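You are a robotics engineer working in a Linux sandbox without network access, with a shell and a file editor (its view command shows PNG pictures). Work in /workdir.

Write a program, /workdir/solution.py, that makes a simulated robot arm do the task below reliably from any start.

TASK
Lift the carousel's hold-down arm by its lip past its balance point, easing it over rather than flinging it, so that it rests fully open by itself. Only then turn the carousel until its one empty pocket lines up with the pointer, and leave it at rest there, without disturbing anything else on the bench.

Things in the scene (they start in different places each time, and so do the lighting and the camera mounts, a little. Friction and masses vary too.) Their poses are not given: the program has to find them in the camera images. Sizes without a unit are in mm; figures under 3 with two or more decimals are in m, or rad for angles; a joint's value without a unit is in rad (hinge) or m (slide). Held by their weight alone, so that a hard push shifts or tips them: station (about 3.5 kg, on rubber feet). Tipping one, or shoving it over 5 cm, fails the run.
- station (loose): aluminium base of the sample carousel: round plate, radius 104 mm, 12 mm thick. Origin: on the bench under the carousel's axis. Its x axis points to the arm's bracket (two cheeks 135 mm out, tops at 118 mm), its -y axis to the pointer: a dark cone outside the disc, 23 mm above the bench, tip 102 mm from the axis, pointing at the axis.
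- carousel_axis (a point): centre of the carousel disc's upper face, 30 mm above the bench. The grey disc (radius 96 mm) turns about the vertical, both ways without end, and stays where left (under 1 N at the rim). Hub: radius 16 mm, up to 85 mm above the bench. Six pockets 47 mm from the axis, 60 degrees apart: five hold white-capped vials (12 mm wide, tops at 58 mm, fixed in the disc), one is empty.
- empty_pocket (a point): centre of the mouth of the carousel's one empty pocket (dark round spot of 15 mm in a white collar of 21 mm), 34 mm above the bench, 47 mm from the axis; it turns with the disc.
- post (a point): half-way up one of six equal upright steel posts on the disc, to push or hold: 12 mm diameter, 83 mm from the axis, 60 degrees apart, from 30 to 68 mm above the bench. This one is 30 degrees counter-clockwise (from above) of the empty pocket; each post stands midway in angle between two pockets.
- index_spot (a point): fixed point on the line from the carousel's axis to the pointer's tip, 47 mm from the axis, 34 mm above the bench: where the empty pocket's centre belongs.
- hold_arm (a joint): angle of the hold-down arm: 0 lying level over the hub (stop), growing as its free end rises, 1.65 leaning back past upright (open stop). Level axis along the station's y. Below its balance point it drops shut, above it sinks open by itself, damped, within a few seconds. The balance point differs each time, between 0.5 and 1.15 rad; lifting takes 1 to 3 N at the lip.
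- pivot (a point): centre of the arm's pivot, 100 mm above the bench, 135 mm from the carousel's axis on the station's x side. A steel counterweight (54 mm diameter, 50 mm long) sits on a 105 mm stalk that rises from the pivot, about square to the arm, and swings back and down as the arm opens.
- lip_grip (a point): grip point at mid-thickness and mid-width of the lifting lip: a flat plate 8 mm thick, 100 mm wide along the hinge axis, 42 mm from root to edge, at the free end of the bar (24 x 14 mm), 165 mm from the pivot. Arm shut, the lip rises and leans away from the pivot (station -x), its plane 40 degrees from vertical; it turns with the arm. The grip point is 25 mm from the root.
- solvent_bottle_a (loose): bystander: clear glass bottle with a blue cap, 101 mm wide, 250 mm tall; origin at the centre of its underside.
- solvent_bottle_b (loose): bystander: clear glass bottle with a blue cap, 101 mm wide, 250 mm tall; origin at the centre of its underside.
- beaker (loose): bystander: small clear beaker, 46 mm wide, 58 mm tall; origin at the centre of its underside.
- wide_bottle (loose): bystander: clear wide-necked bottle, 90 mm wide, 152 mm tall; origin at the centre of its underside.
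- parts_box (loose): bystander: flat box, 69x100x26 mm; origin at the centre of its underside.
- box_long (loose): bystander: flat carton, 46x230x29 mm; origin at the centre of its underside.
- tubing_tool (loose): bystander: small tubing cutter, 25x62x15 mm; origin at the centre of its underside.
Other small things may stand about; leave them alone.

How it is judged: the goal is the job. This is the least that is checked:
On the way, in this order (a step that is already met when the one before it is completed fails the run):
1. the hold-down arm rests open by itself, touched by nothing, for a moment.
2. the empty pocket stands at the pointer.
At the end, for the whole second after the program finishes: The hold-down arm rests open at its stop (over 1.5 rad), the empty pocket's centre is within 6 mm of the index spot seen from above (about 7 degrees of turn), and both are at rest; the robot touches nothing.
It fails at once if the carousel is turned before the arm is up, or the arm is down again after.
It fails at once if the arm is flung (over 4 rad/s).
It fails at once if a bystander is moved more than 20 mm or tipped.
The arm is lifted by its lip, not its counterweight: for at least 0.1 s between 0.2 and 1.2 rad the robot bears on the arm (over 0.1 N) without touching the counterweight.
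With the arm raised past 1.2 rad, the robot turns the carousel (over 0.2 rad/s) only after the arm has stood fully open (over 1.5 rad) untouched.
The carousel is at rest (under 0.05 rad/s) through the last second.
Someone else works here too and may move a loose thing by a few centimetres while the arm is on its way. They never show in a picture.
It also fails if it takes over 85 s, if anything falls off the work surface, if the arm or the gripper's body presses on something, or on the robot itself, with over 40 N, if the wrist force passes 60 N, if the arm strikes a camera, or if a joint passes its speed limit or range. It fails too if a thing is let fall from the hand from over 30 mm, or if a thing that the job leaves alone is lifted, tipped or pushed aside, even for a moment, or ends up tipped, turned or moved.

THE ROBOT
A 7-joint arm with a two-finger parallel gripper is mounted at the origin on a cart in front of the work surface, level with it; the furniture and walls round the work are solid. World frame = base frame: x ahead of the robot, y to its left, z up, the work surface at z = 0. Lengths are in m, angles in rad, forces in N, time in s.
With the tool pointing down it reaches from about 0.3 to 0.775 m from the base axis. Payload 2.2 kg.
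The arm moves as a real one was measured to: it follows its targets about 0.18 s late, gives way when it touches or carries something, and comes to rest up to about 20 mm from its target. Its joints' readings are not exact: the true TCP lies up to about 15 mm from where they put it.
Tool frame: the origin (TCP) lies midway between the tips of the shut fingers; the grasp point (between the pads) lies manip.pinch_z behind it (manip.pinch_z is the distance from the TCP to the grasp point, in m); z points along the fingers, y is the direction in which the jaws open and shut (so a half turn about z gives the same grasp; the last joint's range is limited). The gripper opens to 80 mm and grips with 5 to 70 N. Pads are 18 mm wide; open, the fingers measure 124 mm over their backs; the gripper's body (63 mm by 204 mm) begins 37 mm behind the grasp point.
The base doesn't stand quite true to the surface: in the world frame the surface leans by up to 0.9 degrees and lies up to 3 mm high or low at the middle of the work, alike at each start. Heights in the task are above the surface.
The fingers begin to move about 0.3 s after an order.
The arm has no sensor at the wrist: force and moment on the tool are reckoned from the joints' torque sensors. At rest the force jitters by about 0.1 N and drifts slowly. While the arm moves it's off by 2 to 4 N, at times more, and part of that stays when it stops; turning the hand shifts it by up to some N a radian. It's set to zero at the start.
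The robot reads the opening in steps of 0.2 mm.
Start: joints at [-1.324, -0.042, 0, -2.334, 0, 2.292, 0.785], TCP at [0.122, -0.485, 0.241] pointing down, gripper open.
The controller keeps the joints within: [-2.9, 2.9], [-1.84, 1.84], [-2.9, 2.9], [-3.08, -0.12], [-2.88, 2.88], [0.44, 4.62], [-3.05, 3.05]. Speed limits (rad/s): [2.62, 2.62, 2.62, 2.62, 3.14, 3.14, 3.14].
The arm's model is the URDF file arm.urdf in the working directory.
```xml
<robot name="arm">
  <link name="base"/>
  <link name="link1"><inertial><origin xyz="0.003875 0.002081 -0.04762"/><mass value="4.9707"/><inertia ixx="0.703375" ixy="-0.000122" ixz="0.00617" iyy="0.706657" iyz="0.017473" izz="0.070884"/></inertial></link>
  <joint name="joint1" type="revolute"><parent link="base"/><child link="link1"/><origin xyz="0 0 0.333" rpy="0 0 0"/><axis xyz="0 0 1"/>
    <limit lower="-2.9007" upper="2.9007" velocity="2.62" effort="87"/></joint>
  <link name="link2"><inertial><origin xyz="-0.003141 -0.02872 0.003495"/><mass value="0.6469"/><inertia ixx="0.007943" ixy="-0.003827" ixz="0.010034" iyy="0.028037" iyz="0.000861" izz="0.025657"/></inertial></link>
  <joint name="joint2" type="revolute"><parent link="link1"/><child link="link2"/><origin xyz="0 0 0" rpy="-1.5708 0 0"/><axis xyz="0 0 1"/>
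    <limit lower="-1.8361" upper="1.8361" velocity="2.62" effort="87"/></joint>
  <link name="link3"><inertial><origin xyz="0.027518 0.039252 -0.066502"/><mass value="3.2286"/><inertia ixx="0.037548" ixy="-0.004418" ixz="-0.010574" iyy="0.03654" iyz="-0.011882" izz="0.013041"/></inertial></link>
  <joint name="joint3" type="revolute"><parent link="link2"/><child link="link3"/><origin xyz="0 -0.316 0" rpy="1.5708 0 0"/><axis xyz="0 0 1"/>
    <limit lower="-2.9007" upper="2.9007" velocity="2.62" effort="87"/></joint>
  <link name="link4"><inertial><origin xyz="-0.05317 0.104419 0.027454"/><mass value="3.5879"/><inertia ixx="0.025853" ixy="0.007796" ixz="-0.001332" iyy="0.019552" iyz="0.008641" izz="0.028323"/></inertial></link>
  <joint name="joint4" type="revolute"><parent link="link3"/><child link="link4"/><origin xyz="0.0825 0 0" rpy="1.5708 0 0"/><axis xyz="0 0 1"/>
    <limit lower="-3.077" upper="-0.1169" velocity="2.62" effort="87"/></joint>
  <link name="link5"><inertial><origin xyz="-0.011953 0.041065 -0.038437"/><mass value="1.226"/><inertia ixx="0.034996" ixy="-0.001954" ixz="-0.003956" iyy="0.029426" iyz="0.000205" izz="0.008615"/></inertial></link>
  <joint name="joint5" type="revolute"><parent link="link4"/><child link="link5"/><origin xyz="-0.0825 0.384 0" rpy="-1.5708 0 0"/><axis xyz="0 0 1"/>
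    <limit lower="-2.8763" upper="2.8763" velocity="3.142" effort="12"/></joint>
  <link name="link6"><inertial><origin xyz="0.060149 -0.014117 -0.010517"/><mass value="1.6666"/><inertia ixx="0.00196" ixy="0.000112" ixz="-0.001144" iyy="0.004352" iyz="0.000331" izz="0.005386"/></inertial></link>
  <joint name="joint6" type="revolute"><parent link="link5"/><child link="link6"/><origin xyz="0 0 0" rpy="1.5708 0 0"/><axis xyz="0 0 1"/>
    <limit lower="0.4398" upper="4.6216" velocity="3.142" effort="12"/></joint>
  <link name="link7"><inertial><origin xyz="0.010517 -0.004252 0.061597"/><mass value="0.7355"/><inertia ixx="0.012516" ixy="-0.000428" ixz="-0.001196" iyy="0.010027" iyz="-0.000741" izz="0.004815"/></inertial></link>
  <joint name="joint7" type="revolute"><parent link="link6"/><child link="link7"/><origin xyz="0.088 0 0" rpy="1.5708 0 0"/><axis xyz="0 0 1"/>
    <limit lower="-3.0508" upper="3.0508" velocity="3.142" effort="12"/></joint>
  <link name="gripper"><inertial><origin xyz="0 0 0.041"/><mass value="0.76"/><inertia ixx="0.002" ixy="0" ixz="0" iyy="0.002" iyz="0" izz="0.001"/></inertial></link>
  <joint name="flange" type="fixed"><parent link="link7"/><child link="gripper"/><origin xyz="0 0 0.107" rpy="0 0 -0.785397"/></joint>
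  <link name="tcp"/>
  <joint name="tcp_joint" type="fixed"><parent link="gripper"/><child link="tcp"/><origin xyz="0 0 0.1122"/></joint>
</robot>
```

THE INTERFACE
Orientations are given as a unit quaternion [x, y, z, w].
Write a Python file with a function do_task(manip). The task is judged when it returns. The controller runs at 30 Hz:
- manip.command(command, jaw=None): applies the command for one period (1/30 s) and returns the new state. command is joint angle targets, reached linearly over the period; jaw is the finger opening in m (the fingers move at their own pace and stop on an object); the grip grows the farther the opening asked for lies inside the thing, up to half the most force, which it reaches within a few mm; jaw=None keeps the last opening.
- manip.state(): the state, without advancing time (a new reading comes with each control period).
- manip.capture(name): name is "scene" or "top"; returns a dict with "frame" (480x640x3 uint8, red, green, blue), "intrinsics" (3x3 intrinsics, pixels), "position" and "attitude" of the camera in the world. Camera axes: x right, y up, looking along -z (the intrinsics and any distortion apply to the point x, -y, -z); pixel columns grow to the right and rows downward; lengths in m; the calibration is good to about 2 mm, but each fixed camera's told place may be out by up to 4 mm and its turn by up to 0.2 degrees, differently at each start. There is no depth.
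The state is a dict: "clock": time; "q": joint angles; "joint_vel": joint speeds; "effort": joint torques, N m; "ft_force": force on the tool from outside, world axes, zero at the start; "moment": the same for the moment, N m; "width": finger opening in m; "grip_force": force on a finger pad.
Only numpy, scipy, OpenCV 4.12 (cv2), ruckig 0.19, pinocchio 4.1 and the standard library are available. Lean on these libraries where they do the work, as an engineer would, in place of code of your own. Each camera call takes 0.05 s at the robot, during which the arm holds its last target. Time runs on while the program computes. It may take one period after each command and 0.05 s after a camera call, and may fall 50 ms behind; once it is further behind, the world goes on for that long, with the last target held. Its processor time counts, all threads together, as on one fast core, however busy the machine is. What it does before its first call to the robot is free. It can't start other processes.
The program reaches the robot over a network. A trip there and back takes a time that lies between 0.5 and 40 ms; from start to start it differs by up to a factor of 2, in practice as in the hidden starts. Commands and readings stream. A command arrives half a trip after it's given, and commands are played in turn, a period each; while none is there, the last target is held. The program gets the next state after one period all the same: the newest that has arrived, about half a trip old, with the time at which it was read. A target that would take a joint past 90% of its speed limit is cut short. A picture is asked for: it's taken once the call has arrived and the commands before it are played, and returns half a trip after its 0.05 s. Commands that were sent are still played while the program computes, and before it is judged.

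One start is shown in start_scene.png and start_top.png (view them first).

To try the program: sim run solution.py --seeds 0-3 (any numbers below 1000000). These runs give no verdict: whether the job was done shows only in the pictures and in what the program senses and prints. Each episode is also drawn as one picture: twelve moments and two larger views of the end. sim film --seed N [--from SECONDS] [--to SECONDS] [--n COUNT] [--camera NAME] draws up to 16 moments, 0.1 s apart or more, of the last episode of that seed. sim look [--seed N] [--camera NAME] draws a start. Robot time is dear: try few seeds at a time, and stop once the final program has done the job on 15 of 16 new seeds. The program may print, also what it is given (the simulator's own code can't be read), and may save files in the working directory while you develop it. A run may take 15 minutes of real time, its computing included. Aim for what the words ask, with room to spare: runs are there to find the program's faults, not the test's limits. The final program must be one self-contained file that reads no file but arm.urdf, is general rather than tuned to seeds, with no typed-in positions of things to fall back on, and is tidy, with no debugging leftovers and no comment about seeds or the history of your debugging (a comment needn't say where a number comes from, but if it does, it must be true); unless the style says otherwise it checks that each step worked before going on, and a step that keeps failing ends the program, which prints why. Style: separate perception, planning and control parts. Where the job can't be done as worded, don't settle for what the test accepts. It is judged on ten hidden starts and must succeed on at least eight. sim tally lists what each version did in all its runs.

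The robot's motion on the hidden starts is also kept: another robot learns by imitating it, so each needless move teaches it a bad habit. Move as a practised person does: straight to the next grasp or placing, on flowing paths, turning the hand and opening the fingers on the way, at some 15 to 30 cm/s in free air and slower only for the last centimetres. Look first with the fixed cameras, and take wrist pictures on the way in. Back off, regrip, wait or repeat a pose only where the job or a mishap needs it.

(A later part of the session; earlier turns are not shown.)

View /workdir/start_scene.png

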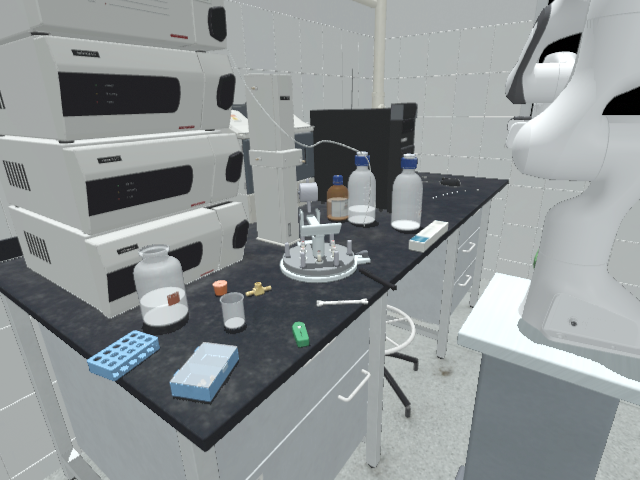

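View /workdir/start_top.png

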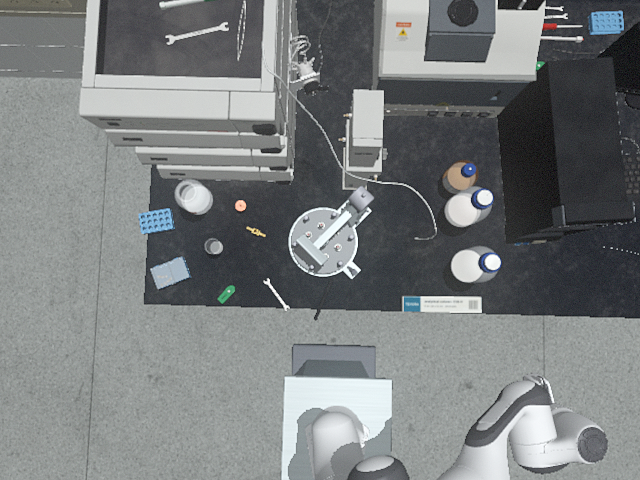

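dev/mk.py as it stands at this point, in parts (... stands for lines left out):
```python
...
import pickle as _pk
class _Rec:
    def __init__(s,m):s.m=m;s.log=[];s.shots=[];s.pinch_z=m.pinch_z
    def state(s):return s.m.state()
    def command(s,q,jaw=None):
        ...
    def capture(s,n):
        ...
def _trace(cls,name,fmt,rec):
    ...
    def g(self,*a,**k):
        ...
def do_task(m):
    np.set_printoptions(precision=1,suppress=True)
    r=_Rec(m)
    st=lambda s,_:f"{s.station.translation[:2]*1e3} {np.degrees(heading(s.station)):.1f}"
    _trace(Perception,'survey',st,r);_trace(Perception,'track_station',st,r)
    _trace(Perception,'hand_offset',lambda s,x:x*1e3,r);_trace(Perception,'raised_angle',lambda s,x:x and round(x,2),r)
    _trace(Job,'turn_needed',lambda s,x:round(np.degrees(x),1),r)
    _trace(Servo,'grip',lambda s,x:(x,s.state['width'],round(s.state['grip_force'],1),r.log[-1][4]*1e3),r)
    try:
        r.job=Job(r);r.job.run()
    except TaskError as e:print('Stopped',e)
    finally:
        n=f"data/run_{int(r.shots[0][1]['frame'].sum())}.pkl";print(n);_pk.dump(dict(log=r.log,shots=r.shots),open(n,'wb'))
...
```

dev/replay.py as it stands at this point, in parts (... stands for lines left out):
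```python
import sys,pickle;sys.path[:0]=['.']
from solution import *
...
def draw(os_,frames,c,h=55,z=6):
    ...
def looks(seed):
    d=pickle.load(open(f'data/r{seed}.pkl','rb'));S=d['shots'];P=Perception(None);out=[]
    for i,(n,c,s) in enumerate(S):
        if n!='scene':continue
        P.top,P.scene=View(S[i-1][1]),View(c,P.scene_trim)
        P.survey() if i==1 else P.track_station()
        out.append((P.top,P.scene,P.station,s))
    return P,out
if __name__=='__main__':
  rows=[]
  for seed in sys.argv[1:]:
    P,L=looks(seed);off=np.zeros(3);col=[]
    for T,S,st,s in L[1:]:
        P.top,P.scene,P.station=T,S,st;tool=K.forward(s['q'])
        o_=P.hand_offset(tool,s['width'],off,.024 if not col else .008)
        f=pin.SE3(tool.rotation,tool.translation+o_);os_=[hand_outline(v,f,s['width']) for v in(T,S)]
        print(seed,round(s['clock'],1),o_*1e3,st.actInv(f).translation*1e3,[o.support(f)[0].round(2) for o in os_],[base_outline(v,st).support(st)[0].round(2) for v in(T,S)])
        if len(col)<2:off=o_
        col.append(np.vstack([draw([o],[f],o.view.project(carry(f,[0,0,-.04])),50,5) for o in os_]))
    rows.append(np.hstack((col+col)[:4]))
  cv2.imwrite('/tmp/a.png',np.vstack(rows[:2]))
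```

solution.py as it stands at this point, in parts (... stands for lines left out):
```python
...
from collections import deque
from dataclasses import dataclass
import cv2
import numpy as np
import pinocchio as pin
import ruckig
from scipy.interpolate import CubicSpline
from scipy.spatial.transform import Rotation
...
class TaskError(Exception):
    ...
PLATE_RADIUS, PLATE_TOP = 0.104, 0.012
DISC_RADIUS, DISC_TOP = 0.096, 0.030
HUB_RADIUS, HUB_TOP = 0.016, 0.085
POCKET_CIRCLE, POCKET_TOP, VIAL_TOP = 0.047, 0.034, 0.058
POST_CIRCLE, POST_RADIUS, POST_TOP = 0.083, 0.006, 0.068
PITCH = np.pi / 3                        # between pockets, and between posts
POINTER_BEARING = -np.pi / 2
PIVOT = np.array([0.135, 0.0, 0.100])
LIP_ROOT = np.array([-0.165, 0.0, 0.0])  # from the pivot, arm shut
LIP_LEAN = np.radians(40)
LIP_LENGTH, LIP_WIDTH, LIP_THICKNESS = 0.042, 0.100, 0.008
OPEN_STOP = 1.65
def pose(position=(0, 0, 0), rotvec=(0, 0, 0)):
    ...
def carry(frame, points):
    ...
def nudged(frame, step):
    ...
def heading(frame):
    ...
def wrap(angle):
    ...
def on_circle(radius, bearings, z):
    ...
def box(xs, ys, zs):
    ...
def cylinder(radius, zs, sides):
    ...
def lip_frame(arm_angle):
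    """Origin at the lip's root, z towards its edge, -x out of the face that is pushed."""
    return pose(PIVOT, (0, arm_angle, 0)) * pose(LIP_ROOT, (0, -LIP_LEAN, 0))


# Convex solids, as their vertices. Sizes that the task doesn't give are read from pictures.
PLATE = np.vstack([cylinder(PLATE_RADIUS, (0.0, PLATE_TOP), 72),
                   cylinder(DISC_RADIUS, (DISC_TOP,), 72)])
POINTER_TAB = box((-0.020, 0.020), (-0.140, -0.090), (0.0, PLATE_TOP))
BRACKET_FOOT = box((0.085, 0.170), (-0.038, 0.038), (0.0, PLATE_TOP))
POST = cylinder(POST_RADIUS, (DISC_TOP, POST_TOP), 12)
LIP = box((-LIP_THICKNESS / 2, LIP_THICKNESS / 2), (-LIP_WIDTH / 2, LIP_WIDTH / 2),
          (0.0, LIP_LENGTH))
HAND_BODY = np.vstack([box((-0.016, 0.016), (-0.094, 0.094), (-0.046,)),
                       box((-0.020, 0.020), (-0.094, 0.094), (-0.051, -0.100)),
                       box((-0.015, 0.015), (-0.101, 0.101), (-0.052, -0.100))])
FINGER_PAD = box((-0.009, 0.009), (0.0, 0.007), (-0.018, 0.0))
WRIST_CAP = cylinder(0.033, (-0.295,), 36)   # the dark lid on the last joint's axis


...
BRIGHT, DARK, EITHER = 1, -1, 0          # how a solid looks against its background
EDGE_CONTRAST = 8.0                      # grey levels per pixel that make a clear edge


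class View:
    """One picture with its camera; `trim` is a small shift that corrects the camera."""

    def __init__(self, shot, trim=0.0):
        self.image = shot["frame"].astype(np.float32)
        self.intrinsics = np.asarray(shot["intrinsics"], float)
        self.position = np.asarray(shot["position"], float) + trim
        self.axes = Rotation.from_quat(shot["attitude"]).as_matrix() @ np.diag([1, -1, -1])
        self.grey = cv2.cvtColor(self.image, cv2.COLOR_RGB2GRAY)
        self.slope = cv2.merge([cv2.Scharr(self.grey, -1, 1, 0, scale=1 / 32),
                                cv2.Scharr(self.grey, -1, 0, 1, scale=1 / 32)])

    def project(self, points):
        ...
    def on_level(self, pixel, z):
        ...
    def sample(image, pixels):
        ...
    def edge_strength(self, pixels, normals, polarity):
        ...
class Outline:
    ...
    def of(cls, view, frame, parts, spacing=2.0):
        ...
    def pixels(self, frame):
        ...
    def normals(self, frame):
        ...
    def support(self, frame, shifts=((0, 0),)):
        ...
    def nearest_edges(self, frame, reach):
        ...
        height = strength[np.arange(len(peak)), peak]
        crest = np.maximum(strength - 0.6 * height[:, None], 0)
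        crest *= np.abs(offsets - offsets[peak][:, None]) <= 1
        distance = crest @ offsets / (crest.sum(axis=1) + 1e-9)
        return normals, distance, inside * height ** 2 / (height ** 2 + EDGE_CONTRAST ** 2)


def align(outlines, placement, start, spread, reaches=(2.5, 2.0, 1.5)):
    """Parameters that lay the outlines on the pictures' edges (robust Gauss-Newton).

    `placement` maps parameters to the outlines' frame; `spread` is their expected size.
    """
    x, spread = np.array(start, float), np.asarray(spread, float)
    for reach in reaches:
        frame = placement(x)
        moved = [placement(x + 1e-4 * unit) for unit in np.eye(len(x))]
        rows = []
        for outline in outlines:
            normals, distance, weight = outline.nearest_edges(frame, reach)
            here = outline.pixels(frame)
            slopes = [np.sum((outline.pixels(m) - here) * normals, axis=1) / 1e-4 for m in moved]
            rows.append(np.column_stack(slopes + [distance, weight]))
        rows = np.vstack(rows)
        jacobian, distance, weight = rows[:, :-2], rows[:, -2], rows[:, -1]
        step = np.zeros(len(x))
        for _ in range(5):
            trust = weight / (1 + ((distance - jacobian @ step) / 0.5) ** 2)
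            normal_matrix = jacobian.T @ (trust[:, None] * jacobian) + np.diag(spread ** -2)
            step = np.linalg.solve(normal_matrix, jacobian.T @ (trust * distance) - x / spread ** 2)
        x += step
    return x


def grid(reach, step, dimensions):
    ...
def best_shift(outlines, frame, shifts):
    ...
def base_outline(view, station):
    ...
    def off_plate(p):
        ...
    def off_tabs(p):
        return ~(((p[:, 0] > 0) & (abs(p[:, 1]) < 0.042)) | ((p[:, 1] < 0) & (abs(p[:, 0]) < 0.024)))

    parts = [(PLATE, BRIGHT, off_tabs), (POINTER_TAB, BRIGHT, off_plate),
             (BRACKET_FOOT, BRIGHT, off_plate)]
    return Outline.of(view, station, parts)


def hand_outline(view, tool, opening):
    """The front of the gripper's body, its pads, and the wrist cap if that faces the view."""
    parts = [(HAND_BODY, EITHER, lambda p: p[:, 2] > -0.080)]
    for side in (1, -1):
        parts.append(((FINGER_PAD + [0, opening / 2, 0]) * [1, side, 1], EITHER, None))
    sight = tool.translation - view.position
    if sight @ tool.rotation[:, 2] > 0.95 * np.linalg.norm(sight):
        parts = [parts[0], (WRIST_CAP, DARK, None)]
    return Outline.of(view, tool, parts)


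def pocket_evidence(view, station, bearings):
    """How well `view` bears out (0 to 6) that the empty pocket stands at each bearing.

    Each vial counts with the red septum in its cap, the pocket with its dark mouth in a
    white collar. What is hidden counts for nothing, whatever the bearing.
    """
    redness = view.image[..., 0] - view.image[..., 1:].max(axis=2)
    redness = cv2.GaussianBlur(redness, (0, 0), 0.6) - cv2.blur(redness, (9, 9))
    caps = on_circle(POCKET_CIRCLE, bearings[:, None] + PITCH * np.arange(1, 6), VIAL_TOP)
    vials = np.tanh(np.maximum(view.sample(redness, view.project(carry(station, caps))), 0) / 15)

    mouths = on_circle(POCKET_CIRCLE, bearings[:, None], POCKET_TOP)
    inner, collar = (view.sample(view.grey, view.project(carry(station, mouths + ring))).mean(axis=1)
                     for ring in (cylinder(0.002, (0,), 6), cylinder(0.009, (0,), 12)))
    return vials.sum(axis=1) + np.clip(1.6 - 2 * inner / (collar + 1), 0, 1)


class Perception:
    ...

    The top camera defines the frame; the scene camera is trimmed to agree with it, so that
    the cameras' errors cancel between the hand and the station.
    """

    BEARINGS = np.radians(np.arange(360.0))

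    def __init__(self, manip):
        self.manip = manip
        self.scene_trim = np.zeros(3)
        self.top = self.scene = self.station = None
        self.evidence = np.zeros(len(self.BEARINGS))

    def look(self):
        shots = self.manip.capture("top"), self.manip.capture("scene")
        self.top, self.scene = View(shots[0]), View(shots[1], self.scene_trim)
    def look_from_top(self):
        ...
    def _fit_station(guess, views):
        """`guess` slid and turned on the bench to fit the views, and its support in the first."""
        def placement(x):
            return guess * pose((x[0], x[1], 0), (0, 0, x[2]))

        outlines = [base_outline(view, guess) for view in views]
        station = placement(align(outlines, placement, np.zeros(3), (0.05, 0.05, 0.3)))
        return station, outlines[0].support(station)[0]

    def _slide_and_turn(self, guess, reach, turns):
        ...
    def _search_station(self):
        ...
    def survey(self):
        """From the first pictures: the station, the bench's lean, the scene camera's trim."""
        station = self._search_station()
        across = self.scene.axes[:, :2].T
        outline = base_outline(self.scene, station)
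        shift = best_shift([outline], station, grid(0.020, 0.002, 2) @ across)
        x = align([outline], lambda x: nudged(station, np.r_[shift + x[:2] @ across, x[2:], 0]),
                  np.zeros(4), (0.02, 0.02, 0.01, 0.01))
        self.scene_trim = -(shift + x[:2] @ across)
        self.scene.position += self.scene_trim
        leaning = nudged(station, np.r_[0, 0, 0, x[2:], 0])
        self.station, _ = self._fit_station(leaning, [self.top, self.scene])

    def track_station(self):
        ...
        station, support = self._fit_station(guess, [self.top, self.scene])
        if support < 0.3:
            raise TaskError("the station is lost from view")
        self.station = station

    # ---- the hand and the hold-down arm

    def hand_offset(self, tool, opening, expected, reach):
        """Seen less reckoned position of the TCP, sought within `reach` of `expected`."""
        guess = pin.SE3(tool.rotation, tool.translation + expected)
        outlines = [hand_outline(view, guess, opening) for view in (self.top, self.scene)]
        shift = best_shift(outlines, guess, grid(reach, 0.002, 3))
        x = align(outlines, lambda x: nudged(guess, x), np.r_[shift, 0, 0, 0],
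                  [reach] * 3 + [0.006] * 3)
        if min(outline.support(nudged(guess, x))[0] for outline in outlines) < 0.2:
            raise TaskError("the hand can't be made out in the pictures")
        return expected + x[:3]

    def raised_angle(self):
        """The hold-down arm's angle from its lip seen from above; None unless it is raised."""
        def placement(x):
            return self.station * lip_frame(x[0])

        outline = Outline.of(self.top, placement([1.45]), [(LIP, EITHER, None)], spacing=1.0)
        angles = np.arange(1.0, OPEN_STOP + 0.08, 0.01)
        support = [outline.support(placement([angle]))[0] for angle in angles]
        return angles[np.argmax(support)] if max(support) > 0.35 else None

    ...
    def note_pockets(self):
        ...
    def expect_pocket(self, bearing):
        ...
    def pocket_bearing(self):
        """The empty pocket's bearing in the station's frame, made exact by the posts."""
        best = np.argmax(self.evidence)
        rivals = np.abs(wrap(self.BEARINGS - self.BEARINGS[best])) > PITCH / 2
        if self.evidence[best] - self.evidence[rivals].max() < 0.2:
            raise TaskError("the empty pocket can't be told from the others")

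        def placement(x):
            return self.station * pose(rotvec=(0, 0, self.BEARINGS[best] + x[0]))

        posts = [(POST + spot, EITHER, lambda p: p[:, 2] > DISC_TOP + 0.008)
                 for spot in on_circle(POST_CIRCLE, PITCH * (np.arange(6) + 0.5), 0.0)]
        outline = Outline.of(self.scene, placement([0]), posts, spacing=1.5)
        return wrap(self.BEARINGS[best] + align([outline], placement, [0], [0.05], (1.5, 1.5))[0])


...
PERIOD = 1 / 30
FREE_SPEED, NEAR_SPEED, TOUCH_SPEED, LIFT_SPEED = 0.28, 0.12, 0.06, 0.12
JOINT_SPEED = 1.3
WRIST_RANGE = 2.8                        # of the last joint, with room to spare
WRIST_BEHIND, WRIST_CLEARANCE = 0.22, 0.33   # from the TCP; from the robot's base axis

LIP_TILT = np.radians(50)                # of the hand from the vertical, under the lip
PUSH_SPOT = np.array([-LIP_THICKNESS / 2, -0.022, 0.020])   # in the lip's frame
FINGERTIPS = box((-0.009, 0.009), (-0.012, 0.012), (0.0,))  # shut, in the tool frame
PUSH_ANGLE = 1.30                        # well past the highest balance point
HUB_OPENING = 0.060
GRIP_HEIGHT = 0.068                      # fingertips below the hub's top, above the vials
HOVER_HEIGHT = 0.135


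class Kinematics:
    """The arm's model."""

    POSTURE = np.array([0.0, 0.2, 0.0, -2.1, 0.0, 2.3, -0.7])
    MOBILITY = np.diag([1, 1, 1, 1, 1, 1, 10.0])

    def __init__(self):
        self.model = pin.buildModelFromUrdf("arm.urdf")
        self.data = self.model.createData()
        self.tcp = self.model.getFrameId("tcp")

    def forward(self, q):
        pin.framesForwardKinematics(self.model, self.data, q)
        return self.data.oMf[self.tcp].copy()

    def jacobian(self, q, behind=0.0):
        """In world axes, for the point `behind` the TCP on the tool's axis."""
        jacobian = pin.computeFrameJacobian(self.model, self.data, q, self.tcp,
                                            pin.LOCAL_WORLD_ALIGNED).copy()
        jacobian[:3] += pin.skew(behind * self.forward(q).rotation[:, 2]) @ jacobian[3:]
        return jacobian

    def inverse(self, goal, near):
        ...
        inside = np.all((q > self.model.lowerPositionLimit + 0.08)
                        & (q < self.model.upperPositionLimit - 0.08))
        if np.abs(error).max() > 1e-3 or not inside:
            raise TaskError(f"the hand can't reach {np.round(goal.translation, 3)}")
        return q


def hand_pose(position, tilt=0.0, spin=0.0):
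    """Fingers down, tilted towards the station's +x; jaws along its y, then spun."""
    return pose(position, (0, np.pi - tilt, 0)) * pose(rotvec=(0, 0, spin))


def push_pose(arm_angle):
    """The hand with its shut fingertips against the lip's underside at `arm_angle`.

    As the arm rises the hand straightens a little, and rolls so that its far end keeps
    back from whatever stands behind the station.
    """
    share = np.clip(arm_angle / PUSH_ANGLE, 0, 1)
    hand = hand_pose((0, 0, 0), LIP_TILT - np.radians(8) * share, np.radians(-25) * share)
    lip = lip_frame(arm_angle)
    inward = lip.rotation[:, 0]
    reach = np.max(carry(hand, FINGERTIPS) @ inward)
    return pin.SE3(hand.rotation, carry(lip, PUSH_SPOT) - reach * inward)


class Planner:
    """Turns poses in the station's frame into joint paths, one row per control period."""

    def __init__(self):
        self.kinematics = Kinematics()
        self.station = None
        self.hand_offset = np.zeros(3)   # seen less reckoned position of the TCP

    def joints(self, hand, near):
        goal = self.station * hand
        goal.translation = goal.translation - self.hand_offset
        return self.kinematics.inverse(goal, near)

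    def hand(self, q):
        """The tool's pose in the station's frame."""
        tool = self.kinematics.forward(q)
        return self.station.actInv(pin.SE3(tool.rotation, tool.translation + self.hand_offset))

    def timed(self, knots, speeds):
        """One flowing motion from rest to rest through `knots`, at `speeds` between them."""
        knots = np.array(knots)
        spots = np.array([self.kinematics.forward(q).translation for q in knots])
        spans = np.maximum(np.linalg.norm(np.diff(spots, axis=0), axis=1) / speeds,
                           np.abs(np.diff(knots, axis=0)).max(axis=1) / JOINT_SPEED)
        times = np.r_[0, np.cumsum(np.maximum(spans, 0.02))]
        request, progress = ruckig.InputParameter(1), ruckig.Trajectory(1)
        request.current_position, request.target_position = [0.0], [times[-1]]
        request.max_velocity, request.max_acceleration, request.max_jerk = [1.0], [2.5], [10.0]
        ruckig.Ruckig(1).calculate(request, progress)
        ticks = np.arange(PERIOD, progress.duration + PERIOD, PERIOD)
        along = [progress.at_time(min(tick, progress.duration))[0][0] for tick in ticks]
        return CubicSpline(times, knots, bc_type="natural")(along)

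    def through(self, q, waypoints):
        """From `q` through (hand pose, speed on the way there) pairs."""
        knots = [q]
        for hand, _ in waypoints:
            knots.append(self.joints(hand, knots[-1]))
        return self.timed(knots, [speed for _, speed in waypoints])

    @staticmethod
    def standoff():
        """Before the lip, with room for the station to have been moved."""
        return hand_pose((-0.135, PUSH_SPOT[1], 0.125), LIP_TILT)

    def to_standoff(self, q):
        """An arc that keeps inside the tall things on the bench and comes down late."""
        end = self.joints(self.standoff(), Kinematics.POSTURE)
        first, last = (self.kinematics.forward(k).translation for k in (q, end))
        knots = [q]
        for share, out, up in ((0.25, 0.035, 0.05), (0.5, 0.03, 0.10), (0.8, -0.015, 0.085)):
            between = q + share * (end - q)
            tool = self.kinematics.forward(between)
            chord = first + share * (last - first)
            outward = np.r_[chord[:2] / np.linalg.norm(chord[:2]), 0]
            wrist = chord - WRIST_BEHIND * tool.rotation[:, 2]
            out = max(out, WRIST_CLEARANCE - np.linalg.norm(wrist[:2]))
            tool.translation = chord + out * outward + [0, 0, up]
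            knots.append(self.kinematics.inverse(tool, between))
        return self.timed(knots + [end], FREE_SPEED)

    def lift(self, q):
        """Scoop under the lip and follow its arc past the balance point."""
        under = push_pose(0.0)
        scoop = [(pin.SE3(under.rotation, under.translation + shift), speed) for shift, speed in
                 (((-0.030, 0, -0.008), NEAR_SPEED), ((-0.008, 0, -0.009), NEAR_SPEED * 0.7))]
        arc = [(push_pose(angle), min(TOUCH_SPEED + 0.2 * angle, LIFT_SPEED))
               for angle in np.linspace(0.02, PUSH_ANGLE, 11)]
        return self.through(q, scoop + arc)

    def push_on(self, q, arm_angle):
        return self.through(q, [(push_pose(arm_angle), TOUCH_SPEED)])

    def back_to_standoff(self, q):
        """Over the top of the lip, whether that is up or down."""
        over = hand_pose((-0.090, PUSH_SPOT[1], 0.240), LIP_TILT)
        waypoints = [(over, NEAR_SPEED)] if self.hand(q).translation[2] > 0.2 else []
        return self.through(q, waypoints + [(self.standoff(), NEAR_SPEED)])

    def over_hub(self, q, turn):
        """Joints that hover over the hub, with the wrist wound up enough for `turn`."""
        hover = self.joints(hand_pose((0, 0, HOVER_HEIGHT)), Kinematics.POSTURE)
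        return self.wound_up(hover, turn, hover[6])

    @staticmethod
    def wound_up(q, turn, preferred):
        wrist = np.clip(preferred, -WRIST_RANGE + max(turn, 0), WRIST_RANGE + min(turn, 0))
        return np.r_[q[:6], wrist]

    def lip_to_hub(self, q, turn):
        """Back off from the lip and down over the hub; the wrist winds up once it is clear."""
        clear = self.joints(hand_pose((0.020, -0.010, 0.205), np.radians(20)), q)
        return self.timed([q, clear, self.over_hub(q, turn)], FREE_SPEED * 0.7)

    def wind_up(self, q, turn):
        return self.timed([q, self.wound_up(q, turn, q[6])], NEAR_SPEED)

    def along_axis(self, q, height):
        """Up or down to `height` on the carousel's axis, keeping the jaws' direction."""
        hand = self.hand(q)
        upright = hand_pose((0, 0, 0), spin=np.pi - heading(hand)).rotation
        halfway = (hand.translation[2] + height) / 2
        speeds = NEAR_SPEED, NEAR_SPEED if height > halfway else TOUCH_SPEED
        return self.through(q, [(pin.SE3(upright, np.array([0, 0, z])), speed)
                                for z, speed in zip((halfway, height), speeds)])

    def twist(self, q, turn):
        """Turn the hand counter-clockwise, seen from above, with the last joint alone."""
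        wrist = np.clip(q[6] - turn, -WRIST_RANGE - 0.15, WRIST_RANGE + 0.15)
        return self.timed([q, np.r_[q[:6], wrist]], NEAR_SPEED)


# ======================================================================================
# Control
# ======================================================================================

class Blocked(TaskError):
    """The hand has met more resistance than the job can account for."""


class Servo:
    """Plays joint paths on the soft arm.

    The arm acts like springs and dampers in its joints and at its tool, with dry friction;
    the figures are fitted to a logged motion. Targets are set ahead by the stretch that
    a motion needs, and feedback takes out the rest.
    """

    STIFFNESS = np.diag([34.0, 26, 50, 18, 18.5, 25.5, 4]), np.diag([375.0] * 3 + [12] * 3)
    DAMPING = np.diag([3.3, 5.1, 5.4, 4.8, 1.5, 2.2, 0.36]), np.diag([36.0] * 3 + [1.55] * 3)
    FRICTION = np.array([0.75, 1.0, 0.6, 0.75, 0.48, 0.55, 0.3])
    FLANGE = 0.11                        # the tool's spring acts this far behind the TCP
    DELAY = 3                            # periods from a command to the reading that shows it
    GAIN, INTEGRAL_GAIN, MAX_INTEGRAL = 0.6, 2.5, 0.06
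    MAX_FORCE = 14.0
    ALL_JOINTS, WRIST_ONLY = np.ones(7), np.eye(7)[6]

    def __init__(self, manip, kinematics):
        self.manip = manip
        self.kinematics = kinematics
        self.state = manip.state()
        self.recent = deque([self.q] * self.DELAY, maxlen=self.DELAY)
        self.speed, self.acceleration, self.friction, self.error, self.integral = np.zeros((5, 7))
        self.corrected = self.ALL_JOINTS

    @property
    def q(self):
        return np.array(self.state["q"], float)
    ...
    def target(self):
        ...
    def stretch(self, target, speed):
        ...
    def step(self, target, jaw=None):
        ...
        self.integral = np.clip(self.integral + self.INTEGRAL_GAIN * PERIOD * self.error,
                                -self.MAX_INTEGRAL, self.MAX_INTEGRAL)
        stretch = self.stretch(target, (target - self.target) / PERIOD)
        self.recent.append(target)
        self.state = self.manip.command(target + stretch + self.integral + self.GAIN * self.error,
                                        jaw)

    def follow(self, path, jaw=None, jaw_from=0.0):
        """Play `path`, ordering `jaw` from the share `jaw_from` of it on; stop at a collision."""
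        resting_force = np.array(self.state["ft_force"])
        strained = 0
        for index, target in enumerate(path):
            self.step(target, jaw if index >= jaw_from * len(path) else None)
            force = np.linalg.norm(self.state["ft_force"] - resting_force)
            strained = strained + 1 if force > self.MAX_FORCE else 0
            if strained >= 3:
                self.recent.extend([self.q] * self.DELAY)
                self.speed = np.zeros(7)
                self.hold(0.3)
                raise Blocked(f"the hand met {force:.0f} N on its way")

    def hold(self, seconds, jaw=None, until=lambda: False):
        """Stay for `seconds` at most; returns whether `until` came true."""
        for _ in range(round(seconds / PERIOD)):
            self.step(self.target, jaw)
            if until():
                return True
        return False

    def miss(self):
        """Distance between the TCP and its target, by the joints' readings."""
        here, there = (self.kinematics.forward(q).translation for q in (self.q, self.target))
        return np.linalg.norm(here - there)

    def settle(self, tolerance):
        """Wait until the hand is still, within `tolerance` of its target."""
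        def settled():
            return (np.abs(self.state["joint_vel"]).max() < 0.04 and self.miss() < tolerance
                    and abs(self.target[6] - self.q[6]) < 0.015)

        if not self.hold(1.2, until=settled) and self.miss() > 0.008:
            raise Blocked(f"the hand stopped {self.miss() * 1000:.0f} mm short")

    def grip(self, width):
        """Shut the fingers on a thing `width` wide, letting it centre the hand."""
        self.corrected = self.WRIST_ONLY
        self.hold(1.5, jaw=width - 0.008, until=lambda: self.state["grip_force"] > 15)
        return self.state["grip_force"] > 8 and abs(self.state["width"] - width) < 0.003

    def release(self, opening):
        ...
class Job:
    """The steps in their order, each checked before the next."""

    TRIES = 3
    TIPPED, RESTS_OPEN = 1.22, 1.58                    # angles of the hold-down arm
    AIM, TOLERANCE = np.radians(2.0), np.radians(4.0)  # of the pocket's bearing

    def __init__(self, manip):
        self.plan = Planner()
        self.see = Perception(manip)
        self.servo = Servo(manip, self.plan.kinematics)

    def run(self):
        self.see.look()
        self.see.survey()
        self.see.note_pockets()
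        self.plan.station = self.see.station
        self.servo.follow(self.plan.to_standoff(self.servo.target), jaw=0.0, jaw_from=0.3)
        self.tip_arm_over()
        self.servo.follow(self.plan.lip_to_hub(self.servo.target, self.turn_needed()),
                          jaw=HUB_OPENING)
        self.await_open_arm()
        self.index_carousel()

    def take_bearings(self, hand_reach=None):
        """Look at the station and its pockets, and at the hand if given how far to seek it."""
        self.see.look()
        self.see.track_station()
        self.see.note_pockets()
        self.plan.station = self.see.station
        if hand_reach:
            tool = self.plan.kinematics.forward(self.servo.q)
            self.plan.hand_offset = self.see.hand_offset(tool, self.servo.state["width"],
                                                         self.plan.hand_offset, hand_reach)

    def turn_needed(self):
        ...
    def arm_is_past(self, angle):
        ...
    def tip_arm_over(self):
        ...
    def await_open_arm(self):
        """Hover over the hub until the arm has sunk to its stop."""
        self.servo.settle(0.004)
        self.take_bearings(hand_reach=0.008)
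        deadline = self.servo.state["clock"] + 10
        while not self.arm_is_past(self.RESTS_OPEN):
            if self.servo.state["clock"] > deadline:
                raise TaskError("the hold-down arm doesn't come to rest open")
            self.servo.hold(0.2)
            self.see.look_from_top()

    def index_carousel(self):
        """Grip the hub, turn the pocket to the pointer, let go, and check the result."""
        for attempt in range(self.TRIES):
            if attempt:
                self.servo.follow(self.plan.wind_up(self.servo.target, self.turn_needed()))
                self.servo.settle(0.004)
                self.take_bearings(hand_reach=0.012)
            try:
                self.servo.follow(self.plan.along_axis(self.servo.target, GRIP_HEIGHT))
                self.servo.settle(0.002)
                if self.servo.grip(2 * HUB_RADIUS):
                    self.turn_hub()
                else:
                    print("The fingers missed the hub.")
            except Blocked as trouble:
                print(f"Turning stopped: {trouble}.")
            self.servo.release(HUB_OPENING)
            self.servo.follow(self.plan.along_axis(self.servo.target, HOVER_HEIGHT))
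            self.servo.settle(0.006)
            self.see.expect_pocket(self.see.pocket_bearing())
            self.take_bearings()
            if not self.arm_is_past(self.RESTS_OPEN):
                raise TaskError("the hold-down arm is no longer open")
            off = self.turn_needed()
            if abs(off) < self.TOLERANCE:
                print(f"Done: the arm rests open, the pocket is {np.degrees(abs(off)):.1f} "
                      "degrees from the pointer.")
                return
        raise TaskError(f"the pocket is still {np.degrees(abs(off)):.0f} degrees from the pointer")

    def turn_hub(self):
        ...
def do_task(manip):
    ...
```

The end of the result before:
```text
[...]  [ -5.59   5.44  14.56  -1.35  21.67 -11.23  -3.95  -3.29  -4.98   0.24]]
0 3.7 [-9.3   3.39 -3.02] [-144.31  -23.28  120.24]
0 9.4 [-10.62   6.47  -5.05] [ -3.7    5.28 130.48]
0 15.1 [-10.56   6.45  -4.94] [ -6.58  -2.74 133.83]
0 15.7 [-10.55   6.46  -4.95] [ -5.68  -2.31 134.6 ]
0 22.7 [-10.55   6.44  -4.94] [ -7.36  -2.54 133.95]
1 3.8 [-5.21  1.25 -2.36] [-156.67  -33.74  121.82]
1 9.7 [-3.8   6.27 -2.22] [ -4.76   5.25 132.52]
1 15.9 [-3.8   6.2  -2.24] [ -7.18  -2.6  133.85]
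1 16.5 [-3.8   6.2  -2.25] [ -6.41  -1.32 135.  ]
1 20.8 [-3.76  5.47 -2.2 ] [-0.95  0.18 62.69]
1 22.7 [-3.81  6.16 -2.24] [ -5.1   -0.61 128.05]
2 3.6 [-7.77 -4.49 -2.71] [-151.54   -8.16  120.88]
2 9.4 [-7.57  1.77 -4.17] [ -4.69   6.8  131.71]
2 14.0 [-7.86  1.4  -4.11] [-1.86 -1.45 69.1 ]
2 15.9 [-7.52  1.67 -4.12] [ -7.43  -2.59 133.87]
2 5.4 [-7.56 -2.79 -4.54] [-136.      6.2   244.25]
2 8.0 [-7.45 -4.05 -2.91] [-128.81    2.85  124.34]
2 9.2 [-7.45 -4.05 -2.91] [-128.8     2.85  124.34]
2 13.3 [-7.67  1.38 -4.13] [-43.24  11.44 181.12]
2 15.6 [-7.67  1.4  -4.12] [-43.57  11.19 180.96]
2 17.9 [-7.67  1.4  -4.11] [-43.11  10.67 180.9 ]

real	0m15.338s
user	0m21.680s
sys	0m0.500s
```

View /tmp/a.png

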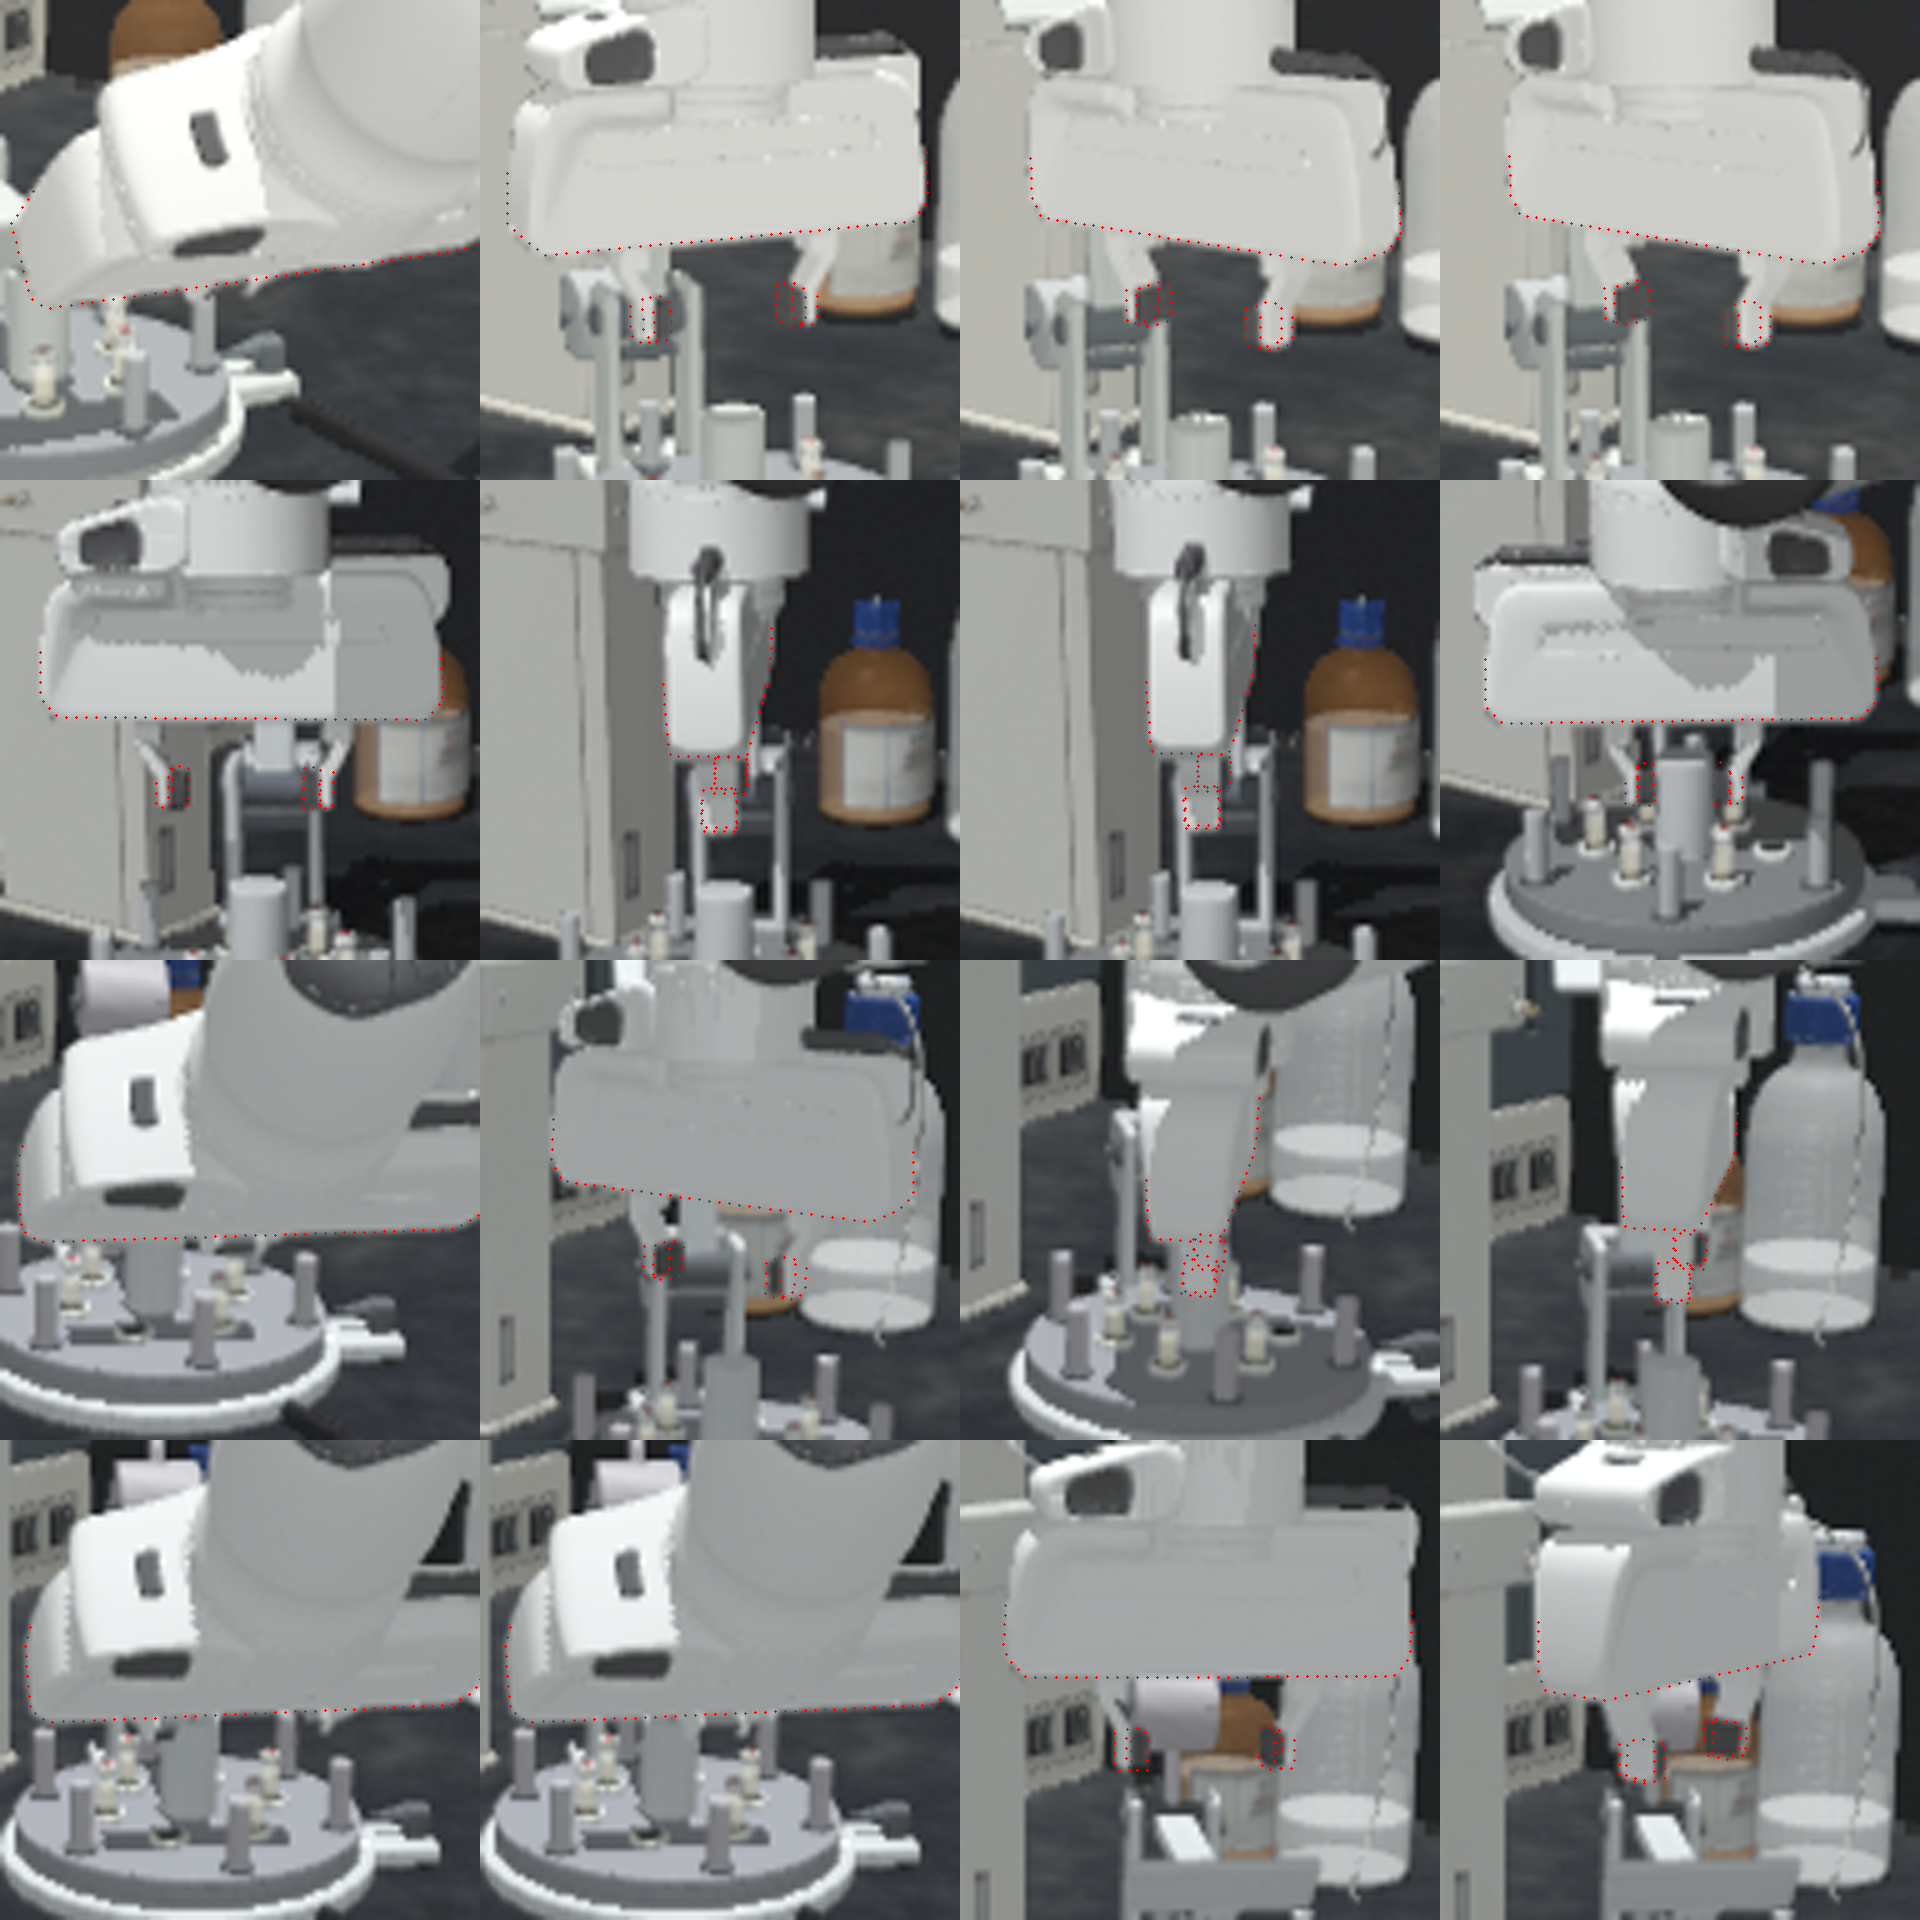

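```bash
cd /workdir; python - <<'E'
t=open('solution.py').read()
def rep(a,b,n=1):
    global t
    assert t.count(a)>=1,a
    t=t.replace(a,b)
def between(a,b,new):
    global t
    i=t.index(a);j=t.index(b,i);t=t[:i]+new+t[j:]
between('HAND_BODY =','\n\n# ====','''HAND_BODY = np.vstack([box((-0.0175, 0.0175), (-0.0915, 0.0915), (-0.046,)),
                       box((-0.0185, 0.0185), (-0.093, 0.093), (-0.053,)),
                       box((-0.015, 0.015), (-0.100, 0.100), (-0.055,)),
                       box((-0.0205, 0.0205), (-0.093, 0.093), (-0.100,)),
                       box((-0.015, 0.015), (-0.098, 0.098), (-0.100,))])
FINGER_PAD = box((-0.0085, 0.0085), (0.0, 0.0085), (-0.016, 0.002))
FINGER_BACK = box((-0.0085, 0.0085), (0.0085, 0.0145), (-0.025, 0.002))
WRIST_CAP = cylinder(0.033, (-0.290,), 36)   # the dark lid on the last joint's axis


class Kinematics:
    """The arm's model."""

    POSTURE = np.array([0.0, 0.2, 0.0, -2.1, 0.0, 2.3, -0.7])
    MOBILITY = np.diag([1, 1, 1, 1, 1, 1, 10.0])
@@KIN@@''')
i=t.rindex('class Kinematics:');j=t.index('def hand_pose');kin=t[i:j];t=t[:i]+t[j:]
kin=kin[kin.index('\n    def __init__'):].rstrip()+'\n'
kin=kin.replace('''    def jacobian(self''','''    def calibrated(self, q, calibration):
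        """The tool's pose, given seven joint offsets and a shift of the base."""
        return pose(calibration[7:]) * self.forward(q + calibration[:7])

    def jacobian(self''')
rep('@@KIN@@',kin)
between('def align(','def grid(','''def align(outlines, placement, start, prior, reaches=(2.5, 2.0, 1.5)):
    """Parameters that lay the outlines on the pictures' edges, and their covariance.

    `placement` maps parameters to the outlines' frame; `prior` is their mean and covariance
    beforehand. Robust Gauss-Newton, with the edges sought afresh within each of `reaches`.
    """
    x = np.array(start, float)
    mean, certainty = prior[0], np.linalg.inv(prior[1])
    for reach in reaches:
        frame = placement(x)
        moved = [placement(x + 1e-4 * unit) for unit in np.eye(len(x))]
        rows = []
        for outline in outlines:
            normals, distance, weight = outline.nearest_edges(frame, reach)
            here = outline.pixels(frame)
            slopes = [np.sum((outline.pixels(m) - here) * normals, axis=1) / 1e-4 for m in moved]
            rows.append(np.column_stack(slopes + [distance, weight]))
        rows = np.vstack(rows)
        jacobian, distance, weight = rows[:, :-2], rows[:, -2], rows[:, -1]
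        step = np.zeros(len(x))
        for _ in range(5):
            trust = weight / (1 + ((distance - jacobian @ step) / 0.5) ** 2)
            covariance = np.linalg.inv(jacobian.T @ (trust[:, None] * jacobian) + certainty)
            step = covariance @ (jacobian.T @ (trust * distance) + certainty @ (mean - x))
        x += step
    return x, covariance


def about_zero(*spreads):
    """A prior for `align`: independent parameters of these expected sizes."""
    return np.zeros(len(spreads)), np.diag(np.square(spreads))


''')
between('def hand_outline','def pocket_evidence','''def hand_outline(view, tool, opening):
    """What can be seen of the hand: from straight behind only the wrist cap, from half
    behind the front of the gripper's body, and from the side its fingertips as well."""
    sight = tool.translation - view.position
    behind = sight @ tool.rotation[:, 2] / np.linalg.norm(sight)
    if behind > 0.95:
        return Outline.of(view, tool, [(WRIST_CAP, DARK, None)])
    parts = [(HAND_BODY, EITHER, lambda p: p[:, 2] > -0.080)]
    for side in (1, -1) if behind < 0.8 else ():
        pad, back = ((part + [0, opening / 2, 0]) * [1, side, 1]
                     for part in (FINGER_PAD, FINGER_BACK))
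        parts += [(pad, EITHER, None), (back, EITHER, lambda p: p[:, 2] > -0.015)]
    return Outline.of(view, tool, parts)


''')
rep('''    def __init__(self, manip):
        self.manip = manip
        self.scene_trim = np.zeros(3)
''','''    def __init__(self, manip, kinematics):
        self.manip = manip
        self.kinematics = kinematics
        self.calibration, self.doubt = about_zero(*[0.012] * 7, *[0.006] * 3)
        self.scene_trim = np.zeros(3)
''')
rep('''        station = placement(align(outlines, placement, np.zeros(3), (0.05, 0.05, 0.3)))
        return station, outlines[0].support(station)[0]''','''        x, _ = align(outlines, placement, np.zeros(3), about_zero(0.05, 0.05, 0.3))
        return placement(x), outlines[0].support(placement(x))[0]''')
rep('''        x = align([outline], lambda x: nudged(station, np.r_[shift + x[:2] @ across, x[2:], 0]),
                  np.zeros(4), (0.02, 0.02, 0.01, 0.01))''','''        x, _ = align([outline], lambda x: nudged(station, np.r_[shift + x[:2] @ across, x[2:], 0]),
                     np.zeros(4), about_zero(0.02, 0.02, 0.01, 0.01))''')
rep('''        return wrap(self.BEARINGS[best] + align([outline], placement, [0], [0.05], (1.5, 1.5))[0])''','''        x, _ = align([outline], placement, [0], about_zero(0.05), reaches=(1.5, 1.5))
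        return wrap(self.BEARINGS[best] + x[0])''')
between('    def hand_offset','    def raised_angle','''    def calibrate_hand(self, q, opening, reach):
        """Improve the arm's calibration by the hand, sought within `reach` of its place."""
        def placement(x):
            return self.kinematics.calibrated(q, x)

        guess = placement(self.calibration)
        outlines = [hand_outline(view, guess, opening) for view in (self.top, self.scene)]
        start = self.calibration + np.r_[np.zeros(7),
                                         best_shift(outlines, guess, grid(reach, 0.002, 3))]
        x, covariance = align(outlines, placement, start, (self.calibration, self.doubt),
                              reaches=(3.0, 2.5, 2.0, 1.5))
        if min(outline.support(placement(x))[0] for outline in outlines) < 0.2:
            raise TaskError("the hand can't be made out in the pictures")
        self.calibration = x
        self.doubt = covariance + about_zero(*[0.002] * 7, *[0.001] * 3)[1]

''')
between('''    def __init__(self):
        self.kinematics = Kinematics()''','    def timed','''    def __init__(self, kinematics):
        self.kinematics = kinematics
        self.station = None
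        self.calibration = np.zeros(10)

    def joints(self, hand, near):
        """The joint readings that put the tool at `hand` in the station's frame."""
        offsets, shift = self.calibration[:7], self.calibration[7:]
        return self.kinematics.inverse(pose(-shift) * self.station * hand, near + offsets) - offsets

    def hand(self, q):
        """The tool's pose in the station's frame."""
        return self.station.actInv(self.kinematics.calibrated(q, self.calibration))

''')
rep('''        self.plan = Planner()
        self.see = Perception(manip)
        self.servo = Servo(manip, self.plan.kinematics)''','''        kinematics = Kinematics()
        self.see = Perception(manip, kinematics)
        self.plan = Planner(kinematics)
        self.servo = Servo(manip, kinematics)''')
rep('''            tool = self.plan.kinematics.forward(self.servo.q)
            self.plan.hand_offset = self.see.hand_offset(tool, self.servo.state["width"],
                                                         self.plan.hand_offset, hand_reach)''','''            self.see.calibrate_hand(self.servo.q, self.servo.state["width"], hand_reach)
            self.plan.calibration = self.see.calibration''')
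rep('(-0.012, 0.012), (0.0,))','(-0.014, 0.014), (0.0,))')
rep('HUB_OPENING = 0.060','HUB_OPENING = 0.058')
rep('    MAX_FORCE = 14.0\n','    MAX_MISS, MAX_JOLT = 0.016, 20.0     # signs of a collision; the force drifts as the hand turns\n')
between('    def follow(','    def hold(','''    def follow(self, path, jaw=None, jaw_lead=np.inf):
        """Play `path`, ordering `jaw` for its last `jaw_lead` seconds; stop at a collision."""
        usual_force = np.array(self.state["ft_force"], float)
        strained = 0
        for index, target in enumerate(path):
            self.step(target, jaw if (len(path) - index) * PERIOD <= jaw_lead else None)
            jolt = self.state["ft_force"] - usual_force
            usual_force += jolt * PERIOD
            hit = np.linalg.norm(jolt) > self.MAX_JOLT or self.miss() > self.MAX_MISS
            strained = strained + 1 if hit else 0
            if strained >= 3:
                self.stop()
                raise Blocked("the hand ran into something")

    def stop(self):
        """Give up the target and stay where the arm comes to rest."""
        self.recent.extend([self.q + 0.1 * self.state["joint_vel"]] * self.DELAY)
        self.speed = np.zeros(7)
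        self.hold(0.3)

''')
between('    def miss(','    def settle','''    def miss(self):
        """How far the corrected joints leave the TCP from where it should be by now."""
        due = self.recent[0]
        here = due + self.corrected * (self.q - due)
        return np.linalg.norm(self.kinematics.forward(here).translation
                              - self.kinematics.forward(due).translation)

''')
rep('jaw=0.0, jaw_from=0.3)','jaw=0.0, jaw_lead=2.2)')
rep('''                self.servo.follow(self.plan.along_axis(self.servo.target, GRIP_HEIGHT))
                self.servo.settle(0.002)
                if self.servo.grip(2 * HUB_RADIUS):''','''                self.servo.follow(self.plan.along_axis(self.servo.target, GRIP_HEIGHT),
                                  jaw=HUB_SQUEEZE, jaw_lead=0.2)
                if self.servo.grip(HUB_SQUEEZE, 2 * HUB_RADIUS):''')
rep('HUB_OPENING = 0.058','HUB_OPENING, HUB_SQUEEZE = 0.058, 0.026')
rep('def grip(self, width):','def grip(self, jaw, width):');rep('jaw=width - 0.008,','jaw=jaw,')
rep('self.take_bearings(hand_reach=0.008)','self.take_bearings(hand_reach=0.010)')
open('solution.py','w').write(t)
t=open('dev/mk.py').read()
rep("_trace(Perception,'hand_offset',lambda s,x:x*1e3,r)","_trace(Perception,'calibrate_hand',lambda s,x:s.calibration*1e3,r)")
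open('dev/mk.py','w').write(t)
t=open('dev/replay.py').read()
rep('Perception(None)','Perception(None,K)')
t=t[:t.index("if __name__")]+'''if __name__=='__main__':
  ims=[]
  for seed in sys.argv[1:]:
    P,L=looks(seed)
    for k,(T,S,st,s) in enumerate(L[1:3]):
        P.top,P.scene,P.station=T,S,st;f0=K.calibrated(s['q'],P.calibration)
        P.calibrate_hand(s['q'],s['width'],(.024,.01)[k]);f=K.calibrated(s['q'],P.calibration);os_=[hand_outline(v,f,s['width']) for v in(T,S)]
        print(seed,k,'moved',(f.translation-f0.translation)*1e3,(P.calibration*1e3).round(),np.array([o.support(f)[0] for o in os_]))
        ims+=[draw([o],[f],o.view.project(carry(f,[0,0,-.04])),48,5) for o in os_]
    log=pickle.load(open(f'data/r{seed}.pkl','rb'))['log']
    H=[st.actInv(K.calibrated(l[2]['q'],P.calibration)) for l in log if l[2]['grip_force']>30 and l[2]['width']>.025]
    if H:
        A=np.array([h.rotation[:2,1] for h in H]);b=np.array([h.translation[:2]@h.rotation[:2,1] for h in H]);print('   hub centre',np.linalg.lstsq(A,b,rcond=.02)[0]*1e3,'z',H[0].translation[2]*1e3)
  cv2.imwrite('/tmp/a.png',np.vstack([np.hstack(ims[i:i+4]) for i in range(0,min(len(ims),16),4)]))
'''
open('dev/replay.py','w').write(t)
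E
sed -i 's/Planner()/Planner(Kinematics())/' dev/offline.py dev/clear.py; python dev/replay.py 1 2 3
```

```text
1 0 moved [-9.3   3.42 -2.39] [ 1.  5.  1. -6. 10. -1.  3. -5.  6.  2.] [0.62 0.59]
1 1 moved [-1.05 -0.01 -2.51] [ 0. 13.  3. -5. 11. -5.  6. -4.  5.  4.] [0.85 0.51]
   hub centre [ 0.74 -1.14] z 69.06437028919615
2 0 moved [-4.82  1.31 -1.81] [ 0.  5.  1. -5.  7. -5. -4. -1.  4.  3.] [0.67 0.54]
2 1 moved [2.63 0.53 0.88] [ 0.  8.  5. -4. 15. -3. -3.  2.  1.  4.] [0.8  0.65]
   hub centre [ 1.08 -0.13] z 69.34043458952577
3 0 moved [-7.8  -4.31 -2.88] [-3.  5. -3. -8.  6. -2. -1. -3.  1.  2.] [0.68 0.61]
3 1 moved [ 1.53  1.42 -0.49] [-1. 10.  1. -9. 10. -3.  3.  0. -1.  5.] [0.84 0.37]
   hub centre [ 0.25 -0.32] z 69.1800222559806
```

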